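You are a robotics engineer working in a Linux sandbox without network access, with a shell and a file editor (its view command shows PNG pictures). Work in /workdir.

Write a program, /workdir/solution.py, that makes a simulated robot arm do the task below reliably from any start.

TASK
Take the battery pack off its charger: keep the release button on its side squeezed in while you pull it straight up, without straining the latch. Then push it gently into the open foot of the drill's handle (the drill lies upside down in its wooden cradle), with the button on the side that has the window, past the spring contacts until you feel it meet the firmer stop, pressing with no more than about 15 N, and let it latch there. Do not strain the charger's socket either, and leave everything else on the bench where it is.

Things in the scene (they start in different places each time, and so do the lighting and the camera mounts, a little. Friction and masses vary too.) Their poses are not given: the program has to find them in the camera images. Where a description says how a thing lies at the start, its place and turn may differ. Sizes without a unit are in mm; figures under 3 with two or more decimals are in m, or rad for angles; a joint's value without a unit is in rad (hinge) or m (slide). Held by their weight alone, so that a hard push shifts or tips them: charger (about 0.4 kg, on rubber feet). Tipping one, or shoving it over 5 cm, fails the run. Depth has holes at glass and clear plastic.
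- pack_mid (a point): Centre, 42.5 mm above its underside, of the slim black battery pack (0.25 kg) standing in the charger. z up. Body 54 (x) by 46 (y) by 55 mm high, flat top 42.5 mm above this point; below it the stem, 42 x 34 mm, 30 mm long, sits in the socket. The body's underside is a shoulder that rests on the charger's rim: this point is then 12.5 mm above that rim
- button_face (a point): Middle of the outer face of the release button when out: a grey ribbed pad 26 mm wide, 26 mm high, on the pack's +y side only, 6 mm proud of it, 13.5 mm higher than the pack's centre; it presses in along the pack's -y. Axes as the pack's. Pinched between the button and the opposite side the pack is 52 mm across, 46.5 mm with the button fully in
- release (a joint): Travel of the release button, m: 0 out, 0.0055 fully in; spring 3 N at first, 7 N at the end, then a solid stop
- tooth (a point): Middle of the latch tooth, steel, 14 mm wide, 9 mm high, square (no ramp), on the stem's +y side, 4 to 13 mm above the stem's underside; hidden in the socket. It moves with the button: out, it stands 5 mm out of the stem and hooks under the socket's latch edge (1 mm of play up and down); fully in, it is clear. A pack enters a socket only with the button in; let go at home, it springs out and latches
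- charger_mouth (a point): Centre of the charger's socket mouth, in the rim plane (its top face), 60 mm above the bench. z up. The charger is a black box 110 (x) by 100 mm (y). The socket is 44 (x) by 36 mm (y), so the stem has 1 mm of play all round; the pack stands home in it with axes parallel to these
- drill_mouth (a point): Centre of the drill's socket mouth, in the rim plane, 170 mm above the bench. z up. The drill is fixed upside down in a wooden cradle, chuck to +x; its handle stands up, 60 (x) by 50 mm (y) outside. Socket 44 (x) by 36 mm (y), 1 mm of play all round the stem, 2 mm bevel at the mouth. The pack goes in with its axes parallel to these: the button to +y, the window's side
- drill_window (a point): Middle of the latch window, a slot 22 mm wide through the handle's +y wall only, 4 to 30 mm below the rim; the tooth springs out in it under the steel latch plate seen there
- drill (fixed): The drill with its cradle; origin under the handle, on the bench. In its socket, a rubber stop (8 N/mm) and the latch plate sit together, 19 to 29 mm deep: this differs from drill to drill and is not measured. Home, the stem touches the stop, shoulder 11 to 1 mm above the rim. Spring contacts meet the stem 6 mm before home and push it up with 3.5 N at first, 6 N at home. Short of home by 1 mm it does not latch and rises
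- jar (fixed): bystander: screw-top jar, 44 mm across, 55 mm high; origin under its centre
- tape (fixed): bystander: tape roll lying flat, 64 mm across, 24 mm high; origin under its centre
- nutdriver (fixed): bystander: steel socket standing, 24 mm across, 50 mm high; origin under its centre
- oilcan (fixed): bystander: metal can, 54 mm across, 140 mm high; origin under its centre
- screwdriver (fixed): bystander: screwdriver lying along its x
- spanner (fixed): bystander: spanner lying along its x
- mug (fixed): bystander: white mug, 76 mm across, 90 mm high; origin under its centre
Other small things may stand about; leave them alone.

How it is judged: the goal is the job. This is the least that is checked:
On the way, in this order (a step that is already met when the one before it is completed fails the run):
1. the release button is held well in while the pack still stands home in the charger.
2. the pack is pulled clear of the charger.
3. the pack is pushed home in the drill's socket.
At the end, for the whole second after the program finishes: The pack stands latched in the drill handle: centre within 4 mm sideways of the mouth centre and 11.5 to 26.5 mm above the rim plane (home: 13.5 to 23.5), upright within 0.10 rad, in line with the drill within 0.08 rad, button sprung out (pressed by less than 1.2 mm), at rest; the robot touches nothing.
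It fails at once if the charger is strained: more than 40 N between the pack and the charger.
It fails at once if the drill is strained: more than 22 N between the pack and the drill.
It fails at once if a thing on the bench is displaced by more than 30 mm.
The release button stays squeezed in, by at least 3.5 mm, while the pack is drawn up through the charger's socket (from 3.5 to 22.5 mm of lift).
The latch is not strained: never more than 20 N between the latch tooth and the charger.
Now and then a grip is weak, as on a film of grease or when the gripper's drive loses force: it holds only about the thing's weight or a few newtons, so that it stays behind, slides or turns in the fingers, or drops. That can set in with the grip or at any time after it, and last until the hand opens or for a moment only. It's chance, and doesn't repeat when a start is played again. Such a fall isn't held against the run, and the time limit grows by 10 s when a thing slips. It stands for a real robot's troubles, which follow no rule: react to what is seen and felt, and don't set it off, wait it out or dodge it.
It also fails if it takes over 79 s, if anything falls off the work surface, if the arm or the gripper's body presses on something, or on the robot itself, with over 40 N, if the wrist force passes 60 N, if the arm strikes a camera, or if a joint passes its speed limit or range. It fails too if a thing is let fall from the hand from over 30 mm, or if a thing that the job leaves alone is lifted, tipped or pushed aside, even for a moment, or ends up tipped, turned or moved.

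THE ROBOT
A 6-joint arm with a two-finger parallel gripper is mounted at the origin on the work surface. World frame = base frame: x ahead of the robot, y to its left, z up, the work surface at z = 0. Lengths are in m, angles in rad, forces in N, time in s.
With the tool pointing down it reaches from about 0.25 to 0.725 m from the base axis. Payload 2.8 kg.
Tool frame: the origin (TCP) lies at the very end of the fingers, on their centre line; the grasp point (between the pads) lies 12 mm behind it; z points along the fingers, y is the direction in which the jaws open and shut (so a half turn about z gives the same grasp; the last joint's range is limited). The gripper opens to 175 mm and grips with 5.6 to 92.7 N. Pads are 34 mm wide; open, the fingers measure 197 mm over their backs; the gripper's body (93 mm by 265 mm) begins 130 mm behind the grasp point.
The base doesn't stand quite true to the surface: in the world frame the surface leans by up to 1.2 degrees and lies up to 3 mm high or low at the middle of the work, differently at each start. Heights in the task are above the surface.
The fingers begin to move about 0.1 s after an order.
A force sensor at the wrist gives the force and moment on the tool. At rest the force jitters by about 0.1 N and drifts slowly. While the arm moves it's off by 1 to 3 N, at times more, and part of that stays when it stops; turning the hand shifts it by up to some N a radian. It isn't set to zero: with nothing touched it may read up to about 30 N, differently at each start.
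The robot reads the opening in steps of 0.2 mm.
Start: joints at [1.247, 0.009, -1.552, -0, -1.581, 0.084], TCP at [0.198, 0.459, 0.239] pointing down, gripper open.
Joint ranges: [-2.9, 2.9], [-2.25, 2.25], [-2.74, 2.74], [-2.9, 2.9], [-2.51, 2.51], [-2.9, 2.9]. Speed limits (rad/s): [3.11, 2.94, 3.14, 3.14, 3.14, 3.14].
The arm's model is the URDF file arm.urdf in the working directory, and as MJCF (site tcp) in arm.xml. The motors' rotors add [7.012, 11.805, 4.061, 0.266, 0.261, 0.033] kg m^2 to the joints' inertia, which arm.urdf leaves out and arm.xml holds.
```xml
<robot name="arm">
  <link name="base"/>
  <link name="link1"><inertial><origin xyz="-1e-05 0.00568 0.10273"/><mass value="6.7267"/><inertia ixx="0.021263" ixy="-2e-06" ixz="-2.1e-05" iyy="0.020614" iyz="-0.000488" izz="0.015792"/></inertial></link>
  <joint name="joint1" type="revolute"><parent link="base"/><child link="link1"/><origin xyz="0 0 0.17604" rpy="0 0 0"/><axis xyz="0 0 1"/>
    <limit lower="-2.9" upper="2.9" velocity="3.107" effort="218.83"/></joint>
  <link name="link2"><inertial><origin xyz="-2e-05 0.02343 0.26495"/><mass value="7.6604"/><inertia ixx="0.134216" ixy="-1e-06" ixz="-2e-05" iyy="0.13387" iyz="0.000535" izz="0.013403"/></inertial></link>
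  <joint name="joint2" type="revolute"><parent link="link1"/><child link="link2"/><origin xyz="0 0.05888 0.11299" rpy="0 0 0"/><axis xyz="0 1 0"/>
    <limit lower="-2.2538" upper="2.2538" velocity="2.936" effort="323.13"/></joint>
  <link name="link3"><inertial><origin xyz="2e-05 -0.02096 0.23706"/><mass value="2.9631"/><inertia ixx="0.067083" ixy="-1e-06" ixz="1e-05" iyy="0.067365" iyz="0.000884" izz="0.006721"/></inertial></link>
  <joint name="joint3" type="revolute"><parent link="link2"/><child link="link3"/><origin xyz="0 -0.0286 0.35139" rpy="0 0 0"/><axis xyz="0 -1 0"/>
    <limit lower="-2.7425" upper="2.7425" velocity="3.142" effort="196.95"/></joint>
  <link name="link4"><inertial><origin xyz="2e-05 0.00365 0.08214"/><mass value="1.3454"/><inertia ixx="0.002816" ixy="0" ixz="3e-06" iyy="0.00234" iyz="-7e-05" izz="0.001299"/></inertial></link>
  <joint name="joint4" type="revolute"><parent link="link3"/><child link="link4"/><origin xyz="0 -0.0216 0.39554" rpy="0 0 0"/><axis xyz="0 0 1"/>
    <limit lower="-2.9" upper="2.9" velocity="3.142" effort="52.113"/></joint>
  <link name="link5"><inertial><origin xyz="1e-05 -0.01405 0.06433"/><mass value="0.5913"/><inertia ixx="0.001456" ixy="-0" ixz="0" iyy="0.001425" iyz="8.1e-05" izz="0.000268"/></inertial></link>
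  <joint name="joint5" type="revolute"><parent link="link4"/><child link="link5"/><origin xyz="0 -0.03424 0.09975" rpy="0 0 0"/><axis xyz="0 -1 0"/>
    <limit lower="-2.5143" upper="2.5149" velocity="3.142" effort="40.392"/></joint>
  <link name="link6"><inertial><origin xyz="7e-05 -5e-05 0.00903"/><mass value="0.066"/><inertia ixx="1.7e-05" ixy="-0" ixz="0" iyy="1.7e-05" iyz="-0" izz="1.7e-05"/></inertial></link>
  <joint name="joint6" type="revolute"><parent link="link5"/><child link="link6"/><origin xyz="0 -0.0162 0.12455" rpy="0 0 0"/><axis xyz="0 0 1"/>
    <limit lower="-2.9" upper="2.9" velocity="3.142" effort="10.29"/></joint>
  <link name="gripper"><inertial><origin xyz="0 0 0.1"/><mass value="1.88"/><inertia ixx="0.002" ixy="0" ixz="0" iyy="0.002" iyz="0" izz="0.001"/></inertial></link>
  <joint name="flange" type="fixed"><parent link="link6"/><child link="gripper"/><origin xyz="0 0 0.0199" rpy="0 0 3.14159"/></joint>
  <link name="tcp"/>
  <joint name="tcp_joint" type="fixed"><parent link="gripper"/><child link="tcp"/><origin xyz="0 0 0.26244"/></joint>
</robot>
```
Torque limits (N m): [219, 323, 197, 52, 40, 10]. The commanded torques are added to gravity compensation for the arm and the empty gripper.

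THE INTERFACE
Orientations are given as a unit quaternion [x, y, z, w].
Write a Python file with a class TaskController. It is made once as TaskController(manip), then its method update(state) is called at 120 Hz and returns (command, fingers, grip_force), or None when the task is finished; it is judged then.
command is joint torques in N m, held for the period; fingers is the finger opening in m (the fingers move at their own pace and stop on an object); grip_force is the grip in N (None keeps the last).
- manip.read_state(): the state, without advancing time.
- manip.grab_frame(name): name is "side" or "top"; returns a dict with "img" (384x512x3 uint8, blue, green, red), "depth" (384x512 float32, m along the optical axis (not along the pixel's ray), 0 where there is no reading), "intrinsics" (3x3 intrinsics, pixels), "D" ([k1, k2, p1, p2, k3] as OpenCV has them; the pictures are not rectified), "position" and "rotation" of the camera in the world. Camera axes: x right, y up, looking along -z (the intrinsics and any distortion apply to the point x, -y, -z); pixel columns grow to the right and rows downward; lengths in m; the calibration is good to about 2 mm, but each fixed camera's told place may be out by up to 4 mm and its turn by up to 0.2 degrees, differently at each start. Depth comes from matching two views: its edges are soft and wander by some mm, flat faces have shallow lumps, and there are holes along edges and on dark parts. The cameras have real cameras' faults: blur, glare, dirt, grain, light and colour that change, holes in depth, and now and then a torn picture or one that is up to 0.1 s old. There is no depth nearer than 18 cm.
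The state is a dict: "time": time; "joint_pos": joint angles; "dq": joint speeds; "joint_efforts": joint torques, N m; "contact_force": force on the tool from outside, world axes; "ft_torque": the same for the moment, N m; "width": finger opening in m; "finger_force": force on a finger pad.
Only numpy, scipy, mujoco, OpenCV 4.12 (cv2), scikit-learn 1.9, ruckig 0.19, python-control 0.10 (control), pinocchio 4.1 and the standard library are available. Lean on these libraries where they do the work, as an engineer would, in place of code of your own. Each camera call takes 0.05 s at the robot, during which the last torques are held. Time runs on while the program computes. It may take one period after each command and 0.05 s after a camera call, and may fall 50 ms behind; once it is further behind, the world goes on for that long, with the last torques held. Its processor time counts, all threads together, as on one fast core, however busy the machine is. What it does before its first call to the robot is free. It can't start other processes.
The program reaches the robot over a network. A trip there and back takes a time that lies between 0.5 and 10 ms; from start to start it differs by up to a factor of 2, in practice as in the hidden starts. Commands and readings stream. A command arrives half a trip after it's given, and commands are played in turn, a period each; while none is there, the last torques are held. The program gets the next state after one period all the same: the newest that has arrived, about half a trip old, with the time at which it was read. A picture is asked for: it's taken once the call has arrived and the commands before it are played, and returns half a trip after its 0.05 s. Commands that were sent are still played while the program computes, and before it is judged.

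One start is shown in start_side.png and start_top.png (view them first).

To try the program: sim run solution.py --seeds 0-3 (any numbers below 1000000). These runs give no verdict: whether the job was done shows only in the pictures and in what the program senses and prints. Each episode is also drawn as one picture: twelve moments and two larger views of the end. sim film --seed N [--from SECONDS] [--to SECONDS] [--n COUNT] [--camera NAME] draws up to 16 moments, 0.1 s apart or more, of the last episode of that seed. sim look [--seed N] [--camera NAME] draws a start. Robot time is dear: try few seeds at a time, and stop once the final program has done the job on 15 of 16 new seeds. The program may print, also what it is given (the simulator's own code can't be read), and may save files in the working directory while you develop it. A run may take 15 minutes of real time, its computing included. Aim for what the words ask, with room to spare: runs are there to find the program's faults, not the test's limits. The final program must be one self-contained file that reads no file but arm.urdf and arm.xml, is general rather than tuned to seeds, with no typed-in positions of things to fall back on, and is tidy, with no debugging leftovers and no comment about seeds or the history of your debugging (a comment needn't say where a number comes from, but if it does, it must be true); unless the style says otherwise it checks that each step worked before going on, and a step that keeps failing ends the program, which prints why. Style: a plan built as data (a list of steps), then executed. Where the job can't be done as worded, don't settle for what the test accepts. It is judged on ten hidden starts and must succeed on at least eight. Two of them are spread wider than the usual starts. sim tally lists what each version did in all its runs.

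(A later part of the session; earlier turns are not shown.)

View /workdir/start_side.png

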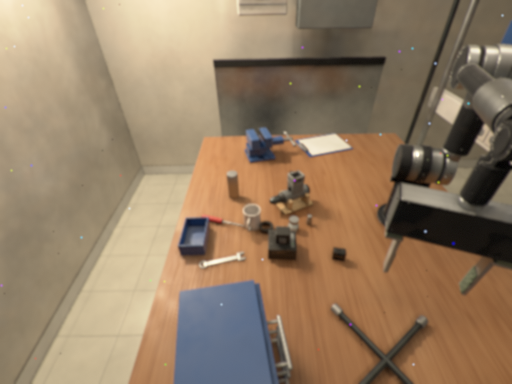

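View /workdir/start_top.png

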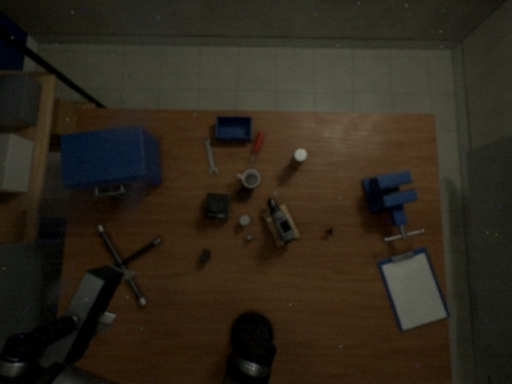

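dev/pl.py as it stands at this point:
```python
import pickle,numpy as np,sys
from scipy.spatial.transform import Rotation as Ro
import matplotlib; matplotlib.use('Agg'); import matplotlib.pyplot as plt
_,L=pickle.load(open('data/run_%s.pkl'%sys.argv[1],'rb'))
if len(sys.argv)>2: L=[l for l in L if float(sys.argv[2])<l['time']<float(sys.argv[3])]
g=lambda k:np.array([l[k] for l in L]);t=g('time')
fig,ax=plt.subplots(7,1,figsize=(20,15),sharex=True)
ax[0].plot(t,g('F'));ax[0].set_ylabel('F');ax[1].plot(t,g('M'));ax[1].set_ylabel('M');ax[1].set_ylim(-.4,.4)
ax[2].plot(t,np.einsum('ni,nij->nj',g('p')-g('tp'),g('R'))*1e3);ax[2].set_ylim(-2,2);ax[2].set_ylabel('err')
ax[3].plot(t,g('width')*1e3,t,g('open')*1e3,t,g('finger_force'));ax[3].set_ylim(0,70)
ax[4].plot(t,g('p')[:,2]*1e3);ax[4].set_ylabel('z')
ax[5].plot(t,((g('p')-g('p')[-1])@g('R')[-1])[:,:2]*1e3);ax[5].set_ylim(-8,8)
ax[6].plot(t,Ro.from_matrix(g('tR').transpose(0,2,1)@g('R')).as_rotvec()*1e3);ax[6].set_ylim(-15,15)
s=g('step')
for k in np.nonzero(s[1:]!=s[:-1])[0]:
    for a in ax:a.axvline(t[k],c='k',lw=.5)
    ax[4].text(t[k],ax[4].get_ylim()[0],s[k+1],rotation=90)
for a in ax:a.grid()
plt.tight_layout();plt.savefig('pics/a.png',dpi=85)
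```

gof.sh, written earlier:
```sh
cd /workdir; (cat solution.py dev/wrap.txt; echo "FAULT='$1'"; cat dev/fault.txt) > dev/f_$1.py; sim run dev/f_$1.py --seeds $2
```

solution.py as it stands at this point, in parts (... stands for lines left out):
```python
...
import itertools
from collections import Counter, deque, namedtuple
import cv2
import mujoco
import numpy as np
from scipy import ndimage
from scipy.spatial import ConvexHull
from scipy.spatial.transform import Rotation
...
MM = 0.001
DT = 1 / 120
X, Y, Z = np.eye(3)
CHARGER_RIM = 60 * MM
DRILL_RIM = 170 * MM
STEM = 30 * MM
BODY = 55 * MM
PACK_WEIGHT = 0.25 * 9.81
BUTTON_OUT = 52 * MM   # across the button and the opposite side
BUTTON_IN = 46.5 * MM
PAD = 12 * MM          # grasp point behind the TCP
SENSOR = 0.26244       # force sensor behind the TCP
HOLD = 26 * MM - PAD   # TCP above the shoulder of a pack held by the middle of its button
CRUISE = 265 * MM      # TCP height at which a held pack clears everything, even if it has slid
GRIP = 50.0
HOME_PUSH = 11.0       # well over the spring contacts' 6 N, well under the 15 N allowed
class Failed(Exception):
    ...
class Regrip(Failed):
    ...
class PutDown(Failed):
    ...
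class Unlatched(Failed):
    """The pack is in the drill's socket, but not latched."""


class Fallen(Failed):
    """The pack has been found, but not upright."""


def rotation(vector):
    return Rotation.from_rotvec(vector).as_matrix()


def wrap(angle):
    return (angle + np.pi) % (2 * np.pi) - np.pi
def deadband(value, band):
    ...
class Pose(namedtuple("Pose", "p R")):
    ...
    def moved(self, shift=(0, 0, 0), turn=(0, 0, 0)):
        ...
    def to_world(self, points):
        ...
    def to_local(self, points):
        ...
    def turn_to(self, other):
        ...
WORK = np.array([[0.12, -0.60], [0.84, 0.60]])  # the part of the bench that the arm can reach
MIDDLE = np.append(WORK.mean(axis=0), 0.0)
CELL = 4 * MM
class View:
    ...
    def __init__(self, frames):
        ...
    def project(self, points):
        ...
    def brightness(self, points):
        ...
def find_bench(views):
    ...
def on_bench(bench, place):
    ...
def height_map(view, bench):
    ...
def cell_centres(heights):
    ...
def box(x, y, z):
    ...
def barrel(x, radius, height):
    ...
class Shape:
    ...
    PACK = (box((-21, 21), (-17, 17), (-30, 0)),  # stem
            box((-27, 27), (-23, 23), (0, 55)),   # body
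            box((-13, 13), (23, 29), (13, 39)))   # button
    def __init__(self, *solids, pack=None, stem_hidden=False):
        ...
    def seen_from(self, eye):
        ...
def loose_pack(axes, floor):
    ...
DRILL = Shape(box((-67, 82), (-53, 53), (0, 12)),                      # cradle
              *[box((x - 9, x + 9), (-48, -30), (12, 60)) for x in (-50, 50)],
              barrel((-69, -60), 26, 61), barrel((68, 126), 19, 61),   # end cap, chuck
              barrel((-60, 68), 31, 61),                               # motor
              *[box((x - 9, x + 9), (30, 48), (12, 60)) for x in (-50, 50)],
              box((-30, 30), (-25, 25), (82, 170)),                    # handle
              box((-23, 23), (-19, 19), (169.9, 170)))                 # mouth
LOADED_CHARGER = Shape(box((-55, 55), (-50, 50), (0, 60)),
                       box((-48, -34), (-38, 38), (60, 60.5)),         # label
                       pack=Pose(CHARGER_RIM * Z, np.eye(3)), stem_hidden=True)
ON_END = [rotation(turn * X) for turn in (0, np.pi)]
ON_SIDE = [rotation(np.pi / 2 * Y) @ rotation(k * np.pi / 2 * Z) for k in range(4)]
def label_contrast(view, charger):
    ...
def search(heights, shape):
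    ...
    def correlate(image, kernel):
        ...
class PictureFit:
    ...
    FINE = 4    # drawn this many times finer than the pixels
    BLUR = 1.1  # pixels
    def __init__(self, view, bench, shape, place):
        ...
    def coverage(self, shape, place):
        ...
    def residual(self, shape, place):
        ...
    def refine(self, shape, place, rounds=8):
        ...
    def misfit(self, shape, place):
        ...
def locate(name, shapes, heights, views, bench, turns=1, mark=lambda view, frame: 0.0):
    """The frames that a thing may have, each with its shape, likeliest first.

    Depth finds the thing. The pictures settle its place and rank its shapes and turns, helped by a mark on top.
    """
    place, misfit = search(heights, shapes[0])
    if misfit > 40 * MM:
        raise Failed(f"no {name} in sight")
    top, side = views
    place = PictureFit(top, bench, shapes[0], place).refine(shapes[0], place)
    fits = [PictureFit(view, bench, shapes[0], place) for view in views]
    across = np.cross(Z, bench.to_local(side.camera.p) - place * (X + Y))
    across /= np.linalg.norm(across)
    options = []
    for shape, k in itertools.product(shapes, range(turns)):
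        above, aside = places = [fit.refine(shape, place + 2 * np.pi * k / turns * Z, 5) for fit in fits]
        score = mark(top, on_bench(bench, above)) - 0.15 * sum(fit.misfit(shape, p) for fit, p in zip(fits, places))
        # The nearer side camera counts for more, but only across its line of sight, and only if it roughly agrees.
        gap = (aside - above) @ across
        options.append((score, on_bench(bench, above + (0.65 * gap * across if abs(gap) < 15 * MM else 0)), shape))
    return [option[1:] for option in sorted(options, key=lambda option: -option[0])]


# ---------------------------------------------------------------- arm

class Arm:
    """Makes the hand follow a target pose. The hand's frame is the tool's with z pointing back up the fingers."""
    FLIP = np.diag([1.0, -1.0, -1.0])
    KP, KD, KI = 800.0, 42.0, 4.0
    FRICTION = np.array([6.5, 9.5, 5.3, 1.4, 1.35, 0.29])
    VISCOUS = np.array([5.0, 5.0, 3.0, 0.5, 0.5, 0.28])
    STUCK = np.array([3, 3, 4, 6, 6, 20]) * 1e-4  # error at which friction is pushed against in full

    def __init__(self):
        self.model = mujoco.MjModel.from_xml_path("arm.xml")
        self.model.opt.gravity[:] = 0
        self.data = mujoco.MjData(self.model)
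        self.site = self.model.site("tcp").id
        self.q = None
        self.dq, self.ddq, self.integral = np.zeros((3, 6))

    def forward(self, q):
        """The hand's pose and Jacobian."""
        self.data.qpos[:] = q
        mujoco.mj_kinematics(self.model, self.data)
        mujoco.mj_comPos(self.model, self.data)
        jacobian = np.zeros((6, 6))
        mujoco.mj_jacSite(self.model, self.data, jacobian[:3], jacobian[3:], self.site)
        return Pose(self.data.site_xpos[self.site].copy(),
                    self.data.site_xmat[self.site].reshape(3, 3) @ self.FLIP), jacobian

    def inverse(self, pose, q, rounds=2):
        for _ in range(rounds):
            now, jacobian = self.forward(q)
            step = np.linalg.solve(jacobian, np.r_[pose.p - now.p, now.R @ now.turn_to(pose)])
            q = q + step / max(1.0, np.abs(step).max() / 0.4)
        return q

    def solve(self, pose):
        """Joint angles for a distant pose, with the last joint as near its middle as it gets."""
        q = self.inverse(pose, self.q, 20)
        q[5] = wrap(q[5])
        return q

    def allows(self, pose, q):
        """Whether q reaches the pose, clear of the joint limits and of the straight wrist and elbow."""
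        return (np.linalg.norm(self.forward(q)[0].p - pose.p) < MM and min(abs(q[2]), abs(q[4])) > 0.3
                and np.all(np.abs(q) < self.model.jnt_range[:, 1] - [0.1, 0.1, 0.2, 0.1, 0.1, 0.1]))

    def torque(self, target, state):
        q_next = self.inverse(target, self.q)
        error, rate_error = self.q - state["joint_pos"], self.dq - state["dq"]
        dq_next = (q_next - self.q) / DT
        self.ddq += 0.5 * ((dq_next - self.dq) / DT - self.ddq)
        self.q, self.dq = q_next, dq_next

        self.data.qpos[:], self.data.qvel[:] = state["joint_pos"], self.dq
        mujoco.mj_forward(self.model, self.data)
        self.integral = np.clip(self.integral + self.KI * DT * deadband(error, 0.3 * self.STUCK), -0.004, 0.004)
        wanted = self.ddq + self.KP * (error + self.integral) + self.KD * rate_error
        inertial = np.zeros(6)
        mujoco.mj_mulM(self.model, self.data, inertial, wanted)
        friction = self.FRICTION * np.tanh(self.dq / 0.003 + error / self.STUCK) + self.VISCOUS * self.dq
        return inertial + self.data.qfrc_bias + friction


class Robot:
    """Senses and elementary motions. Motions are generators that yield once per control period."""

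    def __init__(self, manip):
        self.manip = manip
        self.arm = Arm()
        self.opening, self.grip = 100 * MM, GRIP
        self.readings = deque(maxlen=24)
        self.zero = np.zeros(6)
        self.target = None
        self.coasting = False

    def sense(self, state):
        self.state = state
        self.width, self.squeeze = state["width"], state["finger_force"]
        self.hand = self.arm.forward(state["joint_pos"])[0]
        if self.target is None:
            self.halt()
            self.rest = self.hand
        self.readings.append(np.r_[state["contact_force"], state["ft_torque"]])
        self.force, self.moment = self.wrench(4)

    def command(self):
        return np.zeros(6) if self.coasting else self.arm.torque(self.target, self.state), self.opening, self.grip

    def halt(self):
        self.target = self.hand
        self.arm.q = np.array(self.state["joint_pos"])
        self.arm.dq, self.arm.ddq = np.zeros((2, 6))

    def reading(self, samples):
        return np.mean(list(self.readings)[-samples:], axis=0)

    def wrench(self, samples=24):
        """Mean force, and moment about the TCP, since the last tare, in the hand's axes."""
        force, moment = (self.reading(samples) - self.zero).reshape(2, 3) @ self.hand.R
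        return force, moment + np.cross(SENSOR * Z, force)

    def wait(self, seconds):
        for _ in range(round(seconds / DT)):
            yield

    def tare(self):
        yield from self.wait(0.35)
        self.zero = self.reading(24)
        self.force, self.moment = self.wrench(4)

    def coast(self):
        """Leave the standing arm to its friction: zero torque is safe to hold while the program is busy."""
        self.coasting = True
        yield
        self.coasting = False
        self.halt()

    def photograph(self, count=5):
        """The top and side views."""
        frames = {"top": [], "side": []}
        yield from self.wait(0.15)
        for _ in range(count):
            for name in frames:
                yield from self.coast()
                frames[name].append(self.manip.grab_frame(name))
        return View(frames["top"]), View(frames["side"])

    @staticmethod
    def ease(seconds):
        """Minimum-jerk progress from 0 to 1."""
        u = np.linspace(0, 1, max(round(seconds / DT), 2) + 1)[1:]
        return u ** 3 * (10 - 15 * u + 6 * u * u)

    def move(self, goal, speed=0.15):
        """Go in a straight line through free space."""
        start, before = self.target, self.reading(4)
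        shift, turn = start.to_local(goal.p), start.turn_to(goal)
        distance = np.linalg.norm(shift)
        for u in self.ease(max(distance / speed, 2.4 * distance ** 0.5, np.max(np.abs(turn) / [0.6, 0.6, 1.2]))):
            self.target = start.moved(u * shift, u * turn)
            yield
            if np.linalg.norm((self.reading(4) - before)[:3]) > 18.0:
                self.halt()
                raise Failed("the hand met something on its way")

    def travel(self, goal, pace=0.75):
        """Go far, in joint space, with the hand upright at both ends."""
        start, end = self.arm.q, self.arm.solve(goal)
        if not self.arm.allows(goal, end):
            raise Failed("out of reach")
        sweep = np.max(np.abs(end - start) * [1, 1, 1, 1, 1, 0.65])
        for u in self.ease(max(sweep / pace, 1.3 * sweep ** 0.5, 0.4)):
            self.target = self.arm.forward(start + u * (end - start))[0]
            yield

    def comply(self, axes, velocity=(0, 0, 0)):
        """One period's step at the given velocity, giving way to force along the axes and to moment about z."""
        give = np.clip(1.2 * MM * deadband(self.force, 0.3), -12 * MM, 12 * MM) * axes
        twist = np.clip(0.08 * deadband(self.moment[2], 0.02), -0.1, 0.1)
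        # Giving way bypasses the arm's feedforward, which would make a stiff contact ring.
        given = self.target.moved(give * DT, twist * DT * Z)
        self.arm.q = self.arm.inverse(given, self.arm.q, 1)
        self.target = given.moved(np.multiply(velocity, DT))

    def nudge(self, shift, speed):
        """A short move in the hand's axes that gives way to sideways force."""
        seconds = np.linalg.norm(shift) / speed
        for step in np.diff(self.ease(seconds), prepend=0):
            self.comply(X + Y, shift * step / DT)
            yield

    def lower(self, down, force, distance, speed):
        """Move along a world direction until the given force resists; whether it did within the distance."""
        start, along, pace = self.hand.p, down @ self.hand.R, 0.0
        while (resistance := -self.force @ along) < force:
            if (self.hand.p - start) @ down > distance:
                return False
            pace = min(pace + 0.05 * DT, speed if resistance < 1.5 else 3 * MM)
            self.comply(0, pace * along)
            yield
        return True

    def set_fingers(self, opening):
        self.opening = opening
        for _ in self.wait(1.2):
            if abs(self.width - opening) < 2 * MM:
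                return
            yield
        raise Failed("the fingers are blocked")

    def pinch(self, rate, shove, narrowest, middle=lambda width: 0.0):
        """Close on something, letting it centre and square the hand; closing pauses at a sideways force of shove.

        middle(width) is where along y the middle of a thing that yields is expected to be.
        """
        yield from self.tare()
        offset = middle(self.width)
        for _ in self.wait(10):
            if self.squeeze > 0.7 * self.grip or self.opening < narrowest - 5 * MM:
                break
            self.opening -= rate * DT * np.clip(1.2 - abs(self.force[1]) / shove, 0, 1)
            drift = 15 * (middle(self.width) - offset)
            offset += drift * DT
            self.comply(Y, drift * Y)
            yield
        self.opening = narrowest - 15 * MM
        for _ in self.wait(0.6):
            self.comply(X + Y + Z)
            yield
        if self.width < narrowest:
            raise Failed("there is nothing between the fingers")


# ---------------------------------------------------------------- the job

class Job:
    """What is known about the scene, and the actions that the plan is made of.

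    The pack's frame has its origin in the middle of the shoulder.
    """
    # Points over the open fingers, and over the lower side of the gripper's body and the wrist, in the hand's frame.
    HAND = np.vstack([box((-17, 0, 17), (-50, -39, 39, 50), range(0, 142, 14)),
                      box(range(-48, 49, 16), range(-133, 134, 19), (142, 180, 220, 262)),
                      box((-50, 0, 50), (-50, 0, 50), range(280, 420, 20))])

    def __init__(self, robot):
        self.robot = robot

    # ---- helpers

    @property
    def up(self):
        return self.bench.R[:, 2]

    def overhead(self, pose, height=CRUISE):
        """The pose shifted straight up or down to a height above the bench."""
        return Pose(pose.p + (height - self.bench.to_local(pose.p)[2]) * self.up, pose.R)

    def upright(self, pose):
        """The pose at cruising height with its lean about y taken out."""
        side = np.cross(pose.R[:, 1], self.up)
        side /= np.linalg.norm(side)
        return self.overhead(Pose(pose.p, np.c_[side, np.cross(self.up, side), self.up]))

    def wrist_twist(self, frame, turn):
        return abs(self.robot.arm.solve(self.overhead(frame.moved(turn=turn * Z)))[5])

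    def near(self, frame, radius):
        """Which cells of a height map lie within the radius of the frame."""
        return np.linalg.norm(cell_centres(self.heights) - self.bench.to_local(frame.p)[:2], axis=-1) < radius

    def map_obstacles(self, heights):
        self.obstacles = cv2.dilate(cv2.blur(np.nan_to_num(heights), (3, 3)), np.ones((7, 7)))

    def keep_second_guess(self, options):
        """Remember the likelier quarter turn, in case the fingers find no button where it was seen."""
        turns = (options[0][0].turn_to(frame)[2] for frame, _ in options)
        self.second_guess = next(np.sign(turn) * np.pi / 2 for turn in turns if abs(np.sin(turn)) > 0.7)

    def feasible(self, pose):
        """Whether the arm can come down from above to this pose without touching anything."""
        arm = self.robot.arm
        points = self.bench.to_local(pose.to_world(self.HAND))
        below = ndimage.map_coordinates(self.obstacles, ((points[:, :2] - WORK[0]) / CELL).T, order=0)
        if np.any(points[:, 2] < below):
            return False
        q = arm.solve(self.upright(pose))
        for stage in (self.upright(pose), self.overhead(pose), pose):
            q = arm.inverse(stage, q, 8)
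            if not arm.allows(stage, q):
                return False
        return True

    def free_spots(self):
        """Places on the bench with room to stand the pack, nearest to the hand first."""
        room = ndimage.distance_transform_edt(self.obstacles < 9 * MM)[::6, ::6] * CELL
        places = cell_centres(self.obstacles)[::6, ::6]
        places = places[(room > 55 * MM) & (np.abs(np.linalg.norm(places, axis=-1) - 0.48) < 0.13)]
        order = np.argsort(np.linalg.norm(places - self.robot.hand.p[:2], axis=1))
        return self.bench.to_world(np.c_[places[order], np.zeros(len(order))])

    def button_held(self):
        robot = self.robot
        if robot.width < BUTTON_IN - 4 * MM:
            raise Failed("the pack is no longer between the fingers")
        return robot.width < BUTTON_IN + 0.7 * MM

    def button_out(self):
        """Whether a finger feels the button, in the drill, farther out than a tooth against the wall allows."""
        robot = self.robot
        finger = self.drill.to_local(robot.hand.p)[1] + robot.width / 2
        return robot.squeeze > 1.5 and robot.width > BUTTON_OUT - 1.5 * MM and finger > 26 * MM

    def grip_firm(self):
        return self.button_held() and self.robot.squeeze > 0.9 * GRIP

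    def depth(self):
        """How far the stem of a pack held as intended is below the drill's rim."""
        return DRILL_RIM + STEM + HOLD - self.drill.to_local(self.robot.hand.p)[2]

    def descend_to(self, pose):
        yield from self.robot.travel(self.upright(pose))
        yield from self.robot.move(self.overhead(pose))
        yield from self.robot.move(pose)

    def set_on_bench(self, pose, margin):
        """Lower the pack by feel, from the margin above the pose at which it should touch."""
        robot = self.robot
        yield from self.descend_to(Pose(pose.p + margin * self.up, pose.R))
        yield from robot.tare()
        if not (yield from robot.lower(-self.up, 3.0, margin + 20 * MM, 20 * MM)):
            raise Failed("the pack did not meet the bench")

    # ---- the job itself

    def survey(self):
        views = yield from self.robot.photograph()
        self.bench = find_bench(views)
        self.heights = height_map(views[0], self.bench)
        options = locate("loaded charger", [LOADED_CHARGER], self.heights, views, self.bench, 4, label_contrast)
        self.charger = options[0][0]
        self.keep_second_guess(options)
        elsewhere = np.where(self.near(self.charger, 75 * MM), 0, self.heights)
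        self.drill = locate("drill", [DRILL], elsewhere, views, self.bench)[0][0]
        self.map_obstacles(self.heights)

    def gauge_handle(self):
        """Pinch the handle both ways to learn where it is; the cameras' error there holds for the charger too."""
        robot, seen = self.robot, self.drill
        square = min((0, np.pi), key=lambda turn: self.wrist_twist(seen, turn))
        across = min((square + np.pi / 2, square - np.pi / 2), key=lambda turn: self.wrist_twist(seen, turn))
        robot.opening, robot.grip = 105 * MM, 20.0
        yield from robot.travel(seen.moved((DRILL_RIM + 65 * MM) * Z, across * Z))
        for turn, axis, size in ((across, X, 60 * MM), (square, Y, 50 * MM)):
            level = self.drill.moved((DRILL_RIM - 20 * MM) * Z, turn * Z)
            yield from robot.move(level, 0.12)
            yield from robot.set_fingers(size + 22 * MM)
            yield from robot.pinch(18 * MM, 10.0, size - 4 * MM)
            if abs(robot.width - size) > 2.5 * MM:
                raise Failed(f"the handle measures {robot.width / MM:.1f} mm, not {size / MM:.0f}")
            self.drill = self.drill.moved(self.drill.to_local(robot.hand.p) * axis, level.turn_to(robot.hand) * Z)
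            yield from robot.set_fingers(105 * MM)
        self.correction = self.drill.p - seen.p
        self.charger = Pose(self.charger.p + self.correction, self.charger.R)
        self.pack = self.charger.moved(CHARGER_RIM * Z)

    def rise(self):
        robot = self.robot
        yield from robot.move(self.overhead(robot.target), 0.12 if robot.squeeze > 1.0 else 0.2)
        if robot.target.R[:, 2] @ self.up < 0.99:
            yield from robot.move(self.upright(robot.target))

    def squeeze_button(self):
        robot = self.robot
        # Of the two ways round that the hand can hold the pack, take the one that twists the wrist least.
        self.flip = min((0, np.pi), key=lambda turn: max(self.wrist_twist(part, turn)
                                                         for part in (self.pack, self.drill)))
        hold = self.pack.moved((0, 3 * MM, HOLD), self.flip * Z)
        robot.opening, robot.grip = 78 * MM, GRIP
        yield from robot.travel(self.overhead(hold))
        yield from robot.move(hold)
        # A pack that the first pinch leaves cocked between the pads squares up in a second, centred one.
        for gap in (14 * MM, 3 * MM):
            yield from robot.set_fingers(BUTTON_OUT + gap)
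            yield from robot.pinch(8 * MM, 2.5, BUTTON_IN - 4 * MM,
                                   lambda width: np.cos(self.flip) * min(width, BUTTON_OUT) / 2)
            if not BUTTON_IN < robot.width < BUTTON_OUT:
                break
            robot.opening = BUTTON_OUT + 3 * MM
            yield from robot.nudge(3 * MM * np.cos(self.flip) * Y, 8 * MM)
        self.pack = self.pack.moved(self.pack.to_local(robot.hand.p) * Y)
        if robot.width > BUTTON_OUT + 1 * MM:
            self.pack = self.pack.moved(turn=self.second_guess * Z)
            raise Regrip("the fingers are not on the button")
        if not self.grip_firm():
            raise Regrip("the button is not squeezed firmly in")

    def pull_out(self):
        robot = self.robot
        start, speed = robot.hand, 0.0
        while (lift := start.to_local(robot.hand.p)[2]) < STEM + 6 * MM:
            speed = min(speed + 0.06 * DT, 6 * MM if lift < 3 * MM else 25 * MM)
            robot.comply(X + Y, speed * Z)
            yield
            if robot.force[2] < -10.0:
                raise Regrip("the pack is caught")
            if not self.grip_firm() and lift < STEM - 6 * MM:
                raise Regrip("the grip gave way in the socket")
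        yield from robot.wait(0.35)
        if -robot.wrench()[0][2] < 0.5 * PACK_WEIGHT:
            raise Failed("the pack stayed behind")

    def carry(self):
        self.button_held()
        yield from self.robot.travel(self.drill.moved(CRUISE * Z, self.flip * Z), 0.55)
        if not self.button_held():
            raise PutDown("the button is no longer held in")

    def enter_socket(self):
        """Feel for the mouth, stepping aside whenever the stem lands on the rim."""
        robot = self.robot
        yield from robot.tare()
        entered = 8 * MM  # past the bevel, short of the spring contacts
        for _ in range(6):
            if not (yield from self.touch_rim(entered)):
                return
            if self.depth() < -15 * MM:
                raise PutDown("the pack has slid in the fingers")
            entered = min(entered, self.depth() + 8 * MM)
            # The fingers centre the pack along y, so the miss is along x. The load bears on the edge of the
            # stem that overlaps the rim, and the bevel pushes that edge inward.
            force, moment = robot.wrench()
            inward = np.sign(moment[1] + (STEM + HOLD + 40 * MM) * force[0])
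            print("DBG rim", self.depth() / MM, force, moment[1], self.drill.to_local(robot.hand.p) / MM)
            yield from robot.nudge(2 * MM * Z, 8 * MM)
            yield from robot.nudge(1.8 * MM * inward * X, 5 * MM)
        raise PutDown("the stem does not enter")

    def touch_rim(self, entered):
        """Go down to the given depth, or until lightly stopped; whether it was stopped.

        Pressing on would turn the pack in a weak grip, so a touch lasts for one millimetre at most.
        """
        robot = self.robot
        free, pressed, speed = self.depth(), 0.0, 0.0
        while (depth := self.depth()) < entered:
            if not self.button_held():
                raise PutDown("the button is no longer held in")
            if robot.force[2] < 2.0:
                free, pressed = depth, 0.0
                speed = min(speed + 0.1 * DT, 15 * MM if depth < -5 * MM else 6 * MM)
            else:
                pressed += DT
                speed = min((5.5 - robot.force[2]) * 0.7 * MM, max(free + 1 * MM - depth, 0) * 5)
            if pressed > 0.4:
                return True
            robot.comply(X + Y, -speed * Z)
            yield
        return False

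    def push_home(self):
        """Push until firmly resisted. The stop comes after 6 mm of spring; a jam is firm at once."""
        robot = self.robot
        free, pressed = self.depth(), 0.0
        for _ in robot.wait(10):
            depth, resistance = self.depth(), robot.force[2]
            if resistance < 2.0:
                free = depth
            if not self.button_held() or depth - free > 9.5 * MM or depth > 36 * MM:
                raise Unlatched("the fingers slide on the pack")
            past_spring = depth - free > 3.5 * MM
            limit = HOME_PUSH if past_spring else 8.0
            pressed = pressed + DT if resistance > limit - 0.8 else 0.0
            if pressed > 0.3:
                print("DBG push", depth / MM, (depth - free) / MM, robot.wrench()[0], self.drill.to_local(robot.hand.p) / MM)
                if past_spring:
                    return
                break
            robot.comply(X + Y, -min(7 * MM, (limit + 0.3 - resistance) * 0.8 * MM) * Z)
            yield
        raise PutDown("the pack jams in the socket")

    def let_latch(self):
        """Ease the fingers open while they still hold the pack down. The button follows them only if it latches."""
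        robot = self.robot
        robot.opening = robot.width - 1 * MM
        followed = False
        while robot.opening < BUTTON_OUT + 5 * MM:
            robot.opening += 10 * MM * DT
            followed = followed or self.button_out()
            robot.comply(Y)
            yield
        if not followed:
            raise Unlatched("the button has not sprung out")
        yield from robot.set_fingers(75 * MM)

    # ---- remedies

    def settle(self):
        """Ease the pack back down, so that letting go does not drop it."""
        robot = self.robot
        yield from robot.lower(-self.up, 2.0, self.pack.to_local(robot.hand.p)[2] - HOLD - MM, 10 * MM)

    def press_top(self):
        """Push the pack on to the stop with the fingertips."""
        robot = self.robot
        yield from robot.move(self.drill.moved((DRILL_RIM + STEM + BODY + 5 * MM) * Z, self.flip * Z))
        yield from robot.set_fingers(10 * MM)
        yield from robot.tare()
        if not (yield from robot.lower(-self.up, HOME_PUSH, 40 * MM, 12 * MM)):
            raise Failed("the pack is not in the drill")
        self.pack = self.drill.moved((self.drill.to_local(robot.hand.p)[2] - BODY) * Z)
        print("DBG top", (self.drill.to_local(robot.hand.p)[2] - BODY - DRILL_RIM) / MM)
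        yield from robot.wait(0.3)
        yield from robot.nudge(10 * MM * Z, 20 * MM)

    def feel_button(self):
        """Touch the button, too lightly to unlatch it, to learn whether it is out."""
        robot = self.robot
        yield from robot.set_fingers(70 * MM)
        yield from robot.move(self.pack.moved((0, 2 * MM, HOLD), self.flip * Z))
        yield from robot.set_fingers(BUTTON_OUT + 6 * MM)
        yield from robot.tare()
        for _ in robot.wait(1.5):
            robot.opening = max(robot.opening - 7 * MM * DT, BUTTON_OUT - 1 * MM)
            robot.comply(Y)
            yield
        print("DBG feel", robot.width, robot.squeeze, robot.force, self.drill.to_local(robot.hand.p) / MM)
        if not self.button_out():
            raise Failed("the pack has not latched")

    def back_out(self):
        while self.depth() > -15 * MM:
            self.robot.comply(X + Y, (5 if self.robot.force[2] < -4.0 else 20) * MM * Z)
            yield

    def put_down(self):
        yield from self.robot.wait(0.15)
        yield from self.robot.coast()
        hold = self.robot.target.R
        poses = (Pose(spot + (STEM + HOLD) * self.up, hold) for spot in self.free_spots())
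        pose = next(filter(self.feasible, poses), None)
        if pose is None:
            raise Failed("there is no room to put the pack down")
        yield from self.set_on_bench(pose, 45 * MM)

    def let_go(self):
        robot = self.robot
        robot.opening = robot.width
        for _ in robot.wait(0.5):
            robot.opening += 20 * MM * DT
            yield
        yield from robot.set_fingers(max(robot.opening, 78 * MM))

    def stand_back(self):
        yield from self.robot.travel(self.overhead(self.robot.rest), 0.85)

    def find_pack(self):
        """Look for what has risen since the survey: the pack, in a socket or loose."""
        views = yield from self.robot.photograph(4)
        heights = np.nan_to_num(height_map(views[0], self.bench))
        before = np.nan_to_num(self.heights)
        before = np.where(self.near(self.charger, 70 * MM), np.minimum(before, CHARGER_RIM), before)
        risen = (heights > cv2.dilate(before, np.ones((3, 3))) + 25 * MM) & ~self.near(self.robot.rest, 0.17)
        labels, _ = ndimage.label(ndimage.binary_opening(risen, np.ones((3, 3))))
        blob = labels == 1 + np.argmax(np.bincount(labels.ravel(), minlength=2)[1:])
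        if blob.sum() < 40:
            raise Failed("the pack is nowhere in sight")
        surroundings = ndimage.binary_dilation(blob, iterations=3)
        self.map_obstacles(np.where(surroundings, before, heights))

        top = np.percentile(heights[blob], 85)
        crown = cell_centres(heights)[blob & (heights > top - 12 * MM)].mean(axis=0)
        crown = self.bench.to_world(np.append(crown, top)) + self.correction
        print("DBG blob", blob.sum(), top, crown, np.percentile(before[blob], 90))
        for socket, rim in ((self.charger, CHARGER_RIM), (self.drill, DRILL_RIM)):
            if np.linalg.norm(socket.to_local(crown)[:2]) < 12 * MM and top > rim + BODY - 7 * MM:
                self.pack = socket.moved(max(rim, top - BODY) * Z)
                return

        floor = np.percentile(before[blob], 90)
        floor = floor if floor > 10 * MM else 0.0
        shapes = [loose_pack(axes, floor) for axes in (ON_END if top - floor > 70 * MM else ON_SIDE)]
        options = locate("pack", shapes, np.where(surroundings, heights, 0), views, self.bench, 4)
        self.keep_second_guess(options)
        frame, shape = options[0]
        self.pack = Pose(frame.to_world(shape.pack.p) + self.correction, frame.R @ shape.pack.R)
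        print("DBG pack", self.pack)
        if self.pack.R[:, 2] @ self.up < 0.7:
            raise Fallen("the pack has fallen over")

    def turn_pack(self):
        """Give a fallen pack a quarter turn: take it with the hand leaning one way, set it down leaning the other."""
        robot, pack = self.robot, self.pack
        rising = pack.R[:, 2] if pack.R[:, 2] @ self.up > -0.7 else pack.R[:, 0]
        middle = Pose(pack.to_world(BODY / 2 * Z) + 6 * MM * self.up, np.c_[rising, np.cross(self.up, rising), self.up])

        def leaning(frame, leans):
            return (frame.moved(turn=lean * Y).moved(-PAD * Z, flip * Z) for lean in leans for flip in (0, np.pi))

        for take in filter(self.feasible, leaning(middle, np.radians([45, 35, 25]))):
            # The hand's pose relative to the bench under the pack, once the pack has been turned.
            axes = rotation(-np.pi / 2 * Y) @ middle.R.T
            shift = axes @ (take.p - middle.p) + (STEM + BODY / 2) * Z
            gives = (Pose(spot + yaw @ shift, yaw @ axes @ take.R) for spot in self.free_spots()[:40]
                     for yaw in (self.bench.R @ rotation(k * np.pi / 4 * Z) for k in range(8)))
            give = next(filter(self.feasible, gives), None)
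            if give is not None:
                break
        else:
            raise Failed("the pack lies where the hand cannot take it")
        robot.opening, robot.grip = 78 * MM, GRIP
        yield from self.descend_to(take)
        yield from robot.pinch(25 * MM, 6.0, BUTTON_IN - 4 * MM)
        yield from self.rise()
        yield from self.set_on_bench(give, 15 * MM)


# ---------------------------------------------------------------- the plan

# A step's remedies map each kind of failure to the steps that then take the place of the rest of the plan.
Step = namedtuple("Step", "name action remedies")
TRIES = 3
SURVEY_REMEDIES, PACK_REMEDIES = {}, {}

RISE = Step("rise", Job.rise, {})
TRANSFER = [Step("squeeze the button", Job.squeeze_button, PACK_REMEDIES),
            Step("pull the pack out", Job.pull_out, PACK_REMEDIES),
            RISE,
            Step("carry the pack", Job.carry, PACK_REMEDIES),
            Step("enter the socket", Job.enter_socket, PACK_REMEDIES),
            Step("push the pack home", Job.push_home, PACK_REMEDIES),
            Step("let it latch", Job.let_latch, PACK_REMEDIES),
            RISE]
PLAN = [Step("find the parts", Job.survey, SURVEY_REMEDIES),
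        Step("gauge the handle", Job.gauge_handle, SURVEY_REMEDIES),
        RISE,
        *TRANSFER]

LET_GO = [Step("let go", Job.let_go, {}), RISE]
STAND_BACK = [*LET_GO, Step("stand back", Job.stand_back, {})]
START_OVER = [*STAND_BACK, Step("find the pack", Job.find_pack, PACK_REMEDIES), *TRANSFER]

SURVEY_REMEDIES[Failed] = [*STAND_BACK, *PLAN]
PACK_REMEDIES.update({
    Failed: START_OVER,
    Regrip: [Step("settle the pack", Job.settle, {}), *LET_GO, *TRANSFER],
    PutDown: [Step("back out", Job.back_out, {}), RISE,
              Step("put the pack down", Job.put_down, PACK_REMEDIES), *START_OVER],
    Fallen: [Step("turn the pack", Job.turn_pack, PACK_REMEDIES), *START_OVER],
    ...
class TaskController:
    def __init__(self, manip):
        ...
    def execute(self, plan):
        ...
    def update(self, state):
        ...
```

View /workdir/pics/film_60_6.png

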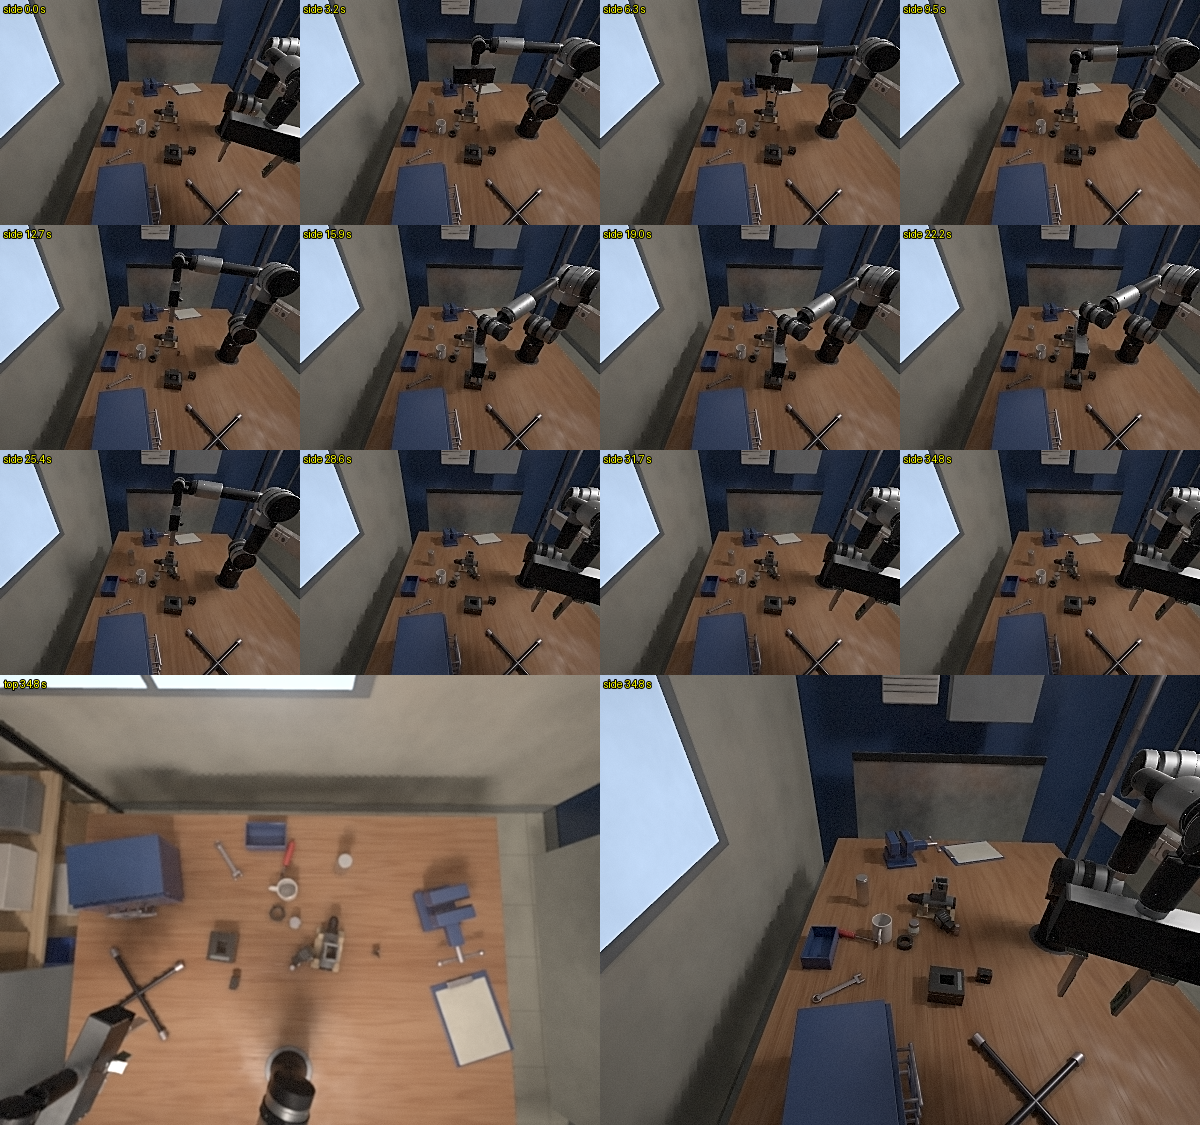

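```bash
cd /workdir; sed -i 's/np.radians(\[45, 35, 25\])/np.radians([45, 35, 25, 15])/' solution.py
python - <<'E'
s=open('/workdir/solution.py').read()
s=s.replace('''    Fallen: [Step("turn the pack", Job.turn_pack, PACK_REMEDIES), *START_OVER],''','''    Fallen: [Step("turn the pack", Job.turn_pack, PACK_REMEDIES), *START_OVER],''')
s=s.replace('''raise Failed("the pack lies where the hand cannot take it")''','''raise Hopeless("the pack lies where the hand cannot take it")''')
s=s.replace('''def rotation(''','''class Hopeless(Failed):
    """There is no remedy."""


def rotation(''',1)
s=s.replace('''raise Failed("there is no room to put the pack down")''','''raise Hopeless("there is no room to put the pack down")''')
open('/workdir/solution.py','w').write(s)
E
cat >> dev/fault.txt <<'E'
if FAULT=='open':
    def _carry(job,first=[1]):
        if not first: yield from Job.carry(job); return
        first.pop(); r=job.robot
        spot=min(job.free_spots(),key=lambda p:np.linalg.norm(p[:2]-[.38,0.08]))
        yield from r.travel(job.overhead(Pose(spot,r.target.R)))
        yield from r.move(job.overhead(r.target,.09).moved(turn=np.array([.5,.3,0])))
        yield from r.set_fingers(.08); yield from r.wait(.3)
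        raise Failed('injected')
    PLAN[6]=Step('carry the pack',_carry,PACK_REMEDIES)
E
bash dev/gof.sh open 7-8
```

```text
seed 7: stopped at 79.00 s: out of time (79.0 s, 1.32 s of it while the program computed)
  peaks (forces smoothed over 0.04 s; joint_speed as a share of its limit): {'wrist_N': 9.59, 'joint_speed': 0.71}
  printed:
    0.0 find the parts | 0.8 gauge the handle | 11.0 rise | 11.8 squeeze the button | 18.7 pull the pack out | 21.0 rise | 22.3 carry the pack | 'carry the pack' failed: injected. Next: 'let go'.
    25.0 let go | 25.5 rise | 27.3 stand back | 28.6 find the pack | DBG blob 196 0.08544062 [0.3764 0.1134 0.0862] 0.0030037672
    DBG pack Pose(p=array([0.3763, 0.1094, 0.0306]), R=array([[ 0.9922,  0.1245, -0.0109],
           [-0.1247,  0.9921, -0.0162],
           [ 0.0088,  0.0174,  0.9998]]))
    29.2 squeeze the button | 'squeeze the button' failed: the fingers are not on the button. Next: 'settle the pack'.
    40.0 let go | 40.8 rise | 41.9 squeeze the button | 'squeeze the button' failed: the fingers are not on the button. Next: 'settle the pack'.
    48.5 let go | 49.2 rise | 50.4 squeeze the button | 58.4 pull the pack out | 60.8 rise | 62.3 carry the pack | 65.4 enter the socket | 71.0 push the pack home | DBG push 28.89210254609978 6.693784238542666 [ 0.7801 -0.0241 11.561 ] [  0.1638  -0.1585 185.1079]
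    75.5 let it latch | 'let it latch' failed: the button has not sprung out. Next: 'let go'.
    76.7 let go | 77.4 rise | 78.1 press the pack home | 
seed 8: ran (45.88 s, 1.27 s of it while the program computed)
  peaks (forces smoothed over 0.04 s; joint_speed as a share of its limit): {'wrist_N': 11.0, 'joint_speed': 0.71}
  printed:
    0.0 find the parts | 0.8 gauge the handle | 12.1 rise | 12.9 squeeze the button | 'squeeze the button' failed: the button is not squeezed firmly in. Next: 'settle the pack'.
    19.4 let go | 20.2 rise | 21.2 squeeze the button | 27.0 pull the pack out | 29.3 rise | 30.6 carry the pack | 31.9 enter the socket | 37.8 push the pack home | DBG push 27.690606837616038 6.707821111519602 [ 0.5802  0.1366 11.0193] [  0.6614  -0.0039 186.3094]
    42.1 let it latch | 43.6 rise | The pack is latched in the drill.
    log 01367
seed 7 drawn, picture: /workdir/pics/film_62_7.png
seed 8 drawn, picture: /workdir/pics/film_62_8.png
2 run
```

```bash
cd /workdir; python - <<'E'
w=open('dev/wrap.txt').read()
w=w.replace("        if c is None:","        if st['time']>STOP: c=None\n        if c is None:").replace("_Base=","STOP=88\n_Base=")
open('dev/wrap.txt','w').write(w)
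E
(cat solution.py dev/wrap.txt; echo "FAULT='open';STOP=41"; cat dev/fault.txt) > dev/f_open.py; sim run dev/f_open.py --seeds 7 | tail -7; python dev/pl.py 50032 30 41; sim film --seed 7 --from 24.5 --to 40 --n 8 --camera side
```

View /workdir/pics/a.png

```text
           [-0.0162,  0.9919,  0.1258],
           [ 0.9998,  0.0174, -0.0088]]))
    'find the pack' failed: the pack has fallen over. Next: 'turn the pack'.
    Giving up at 'turn the pack': the pack lies where the hand cannot take it.
    29.2 turn the pack | log 50032
seed 7 drawn, picture: /workdir/pics/film_63_7.png
1 run
picture: /workdir/pics/part_2_7.png
Traceback (most recent call last):
  File "/workdir/dev/pl.py", line 9, in <module>
    ax[2].plot(t,np.einsum('ni,nij->nj',g('p')-g('tp'),g('R'))*1e3);ax[2].set_ylim(-2,2);ax[2].set_ylabel('err')
                 ~~~~~~~~~^^^^^^^^^^^^^^^^^^^^^^^^^^^^^^^^^^^^
ValueError: einstein sum subscripts string contains too many subscripts for operand 0
```

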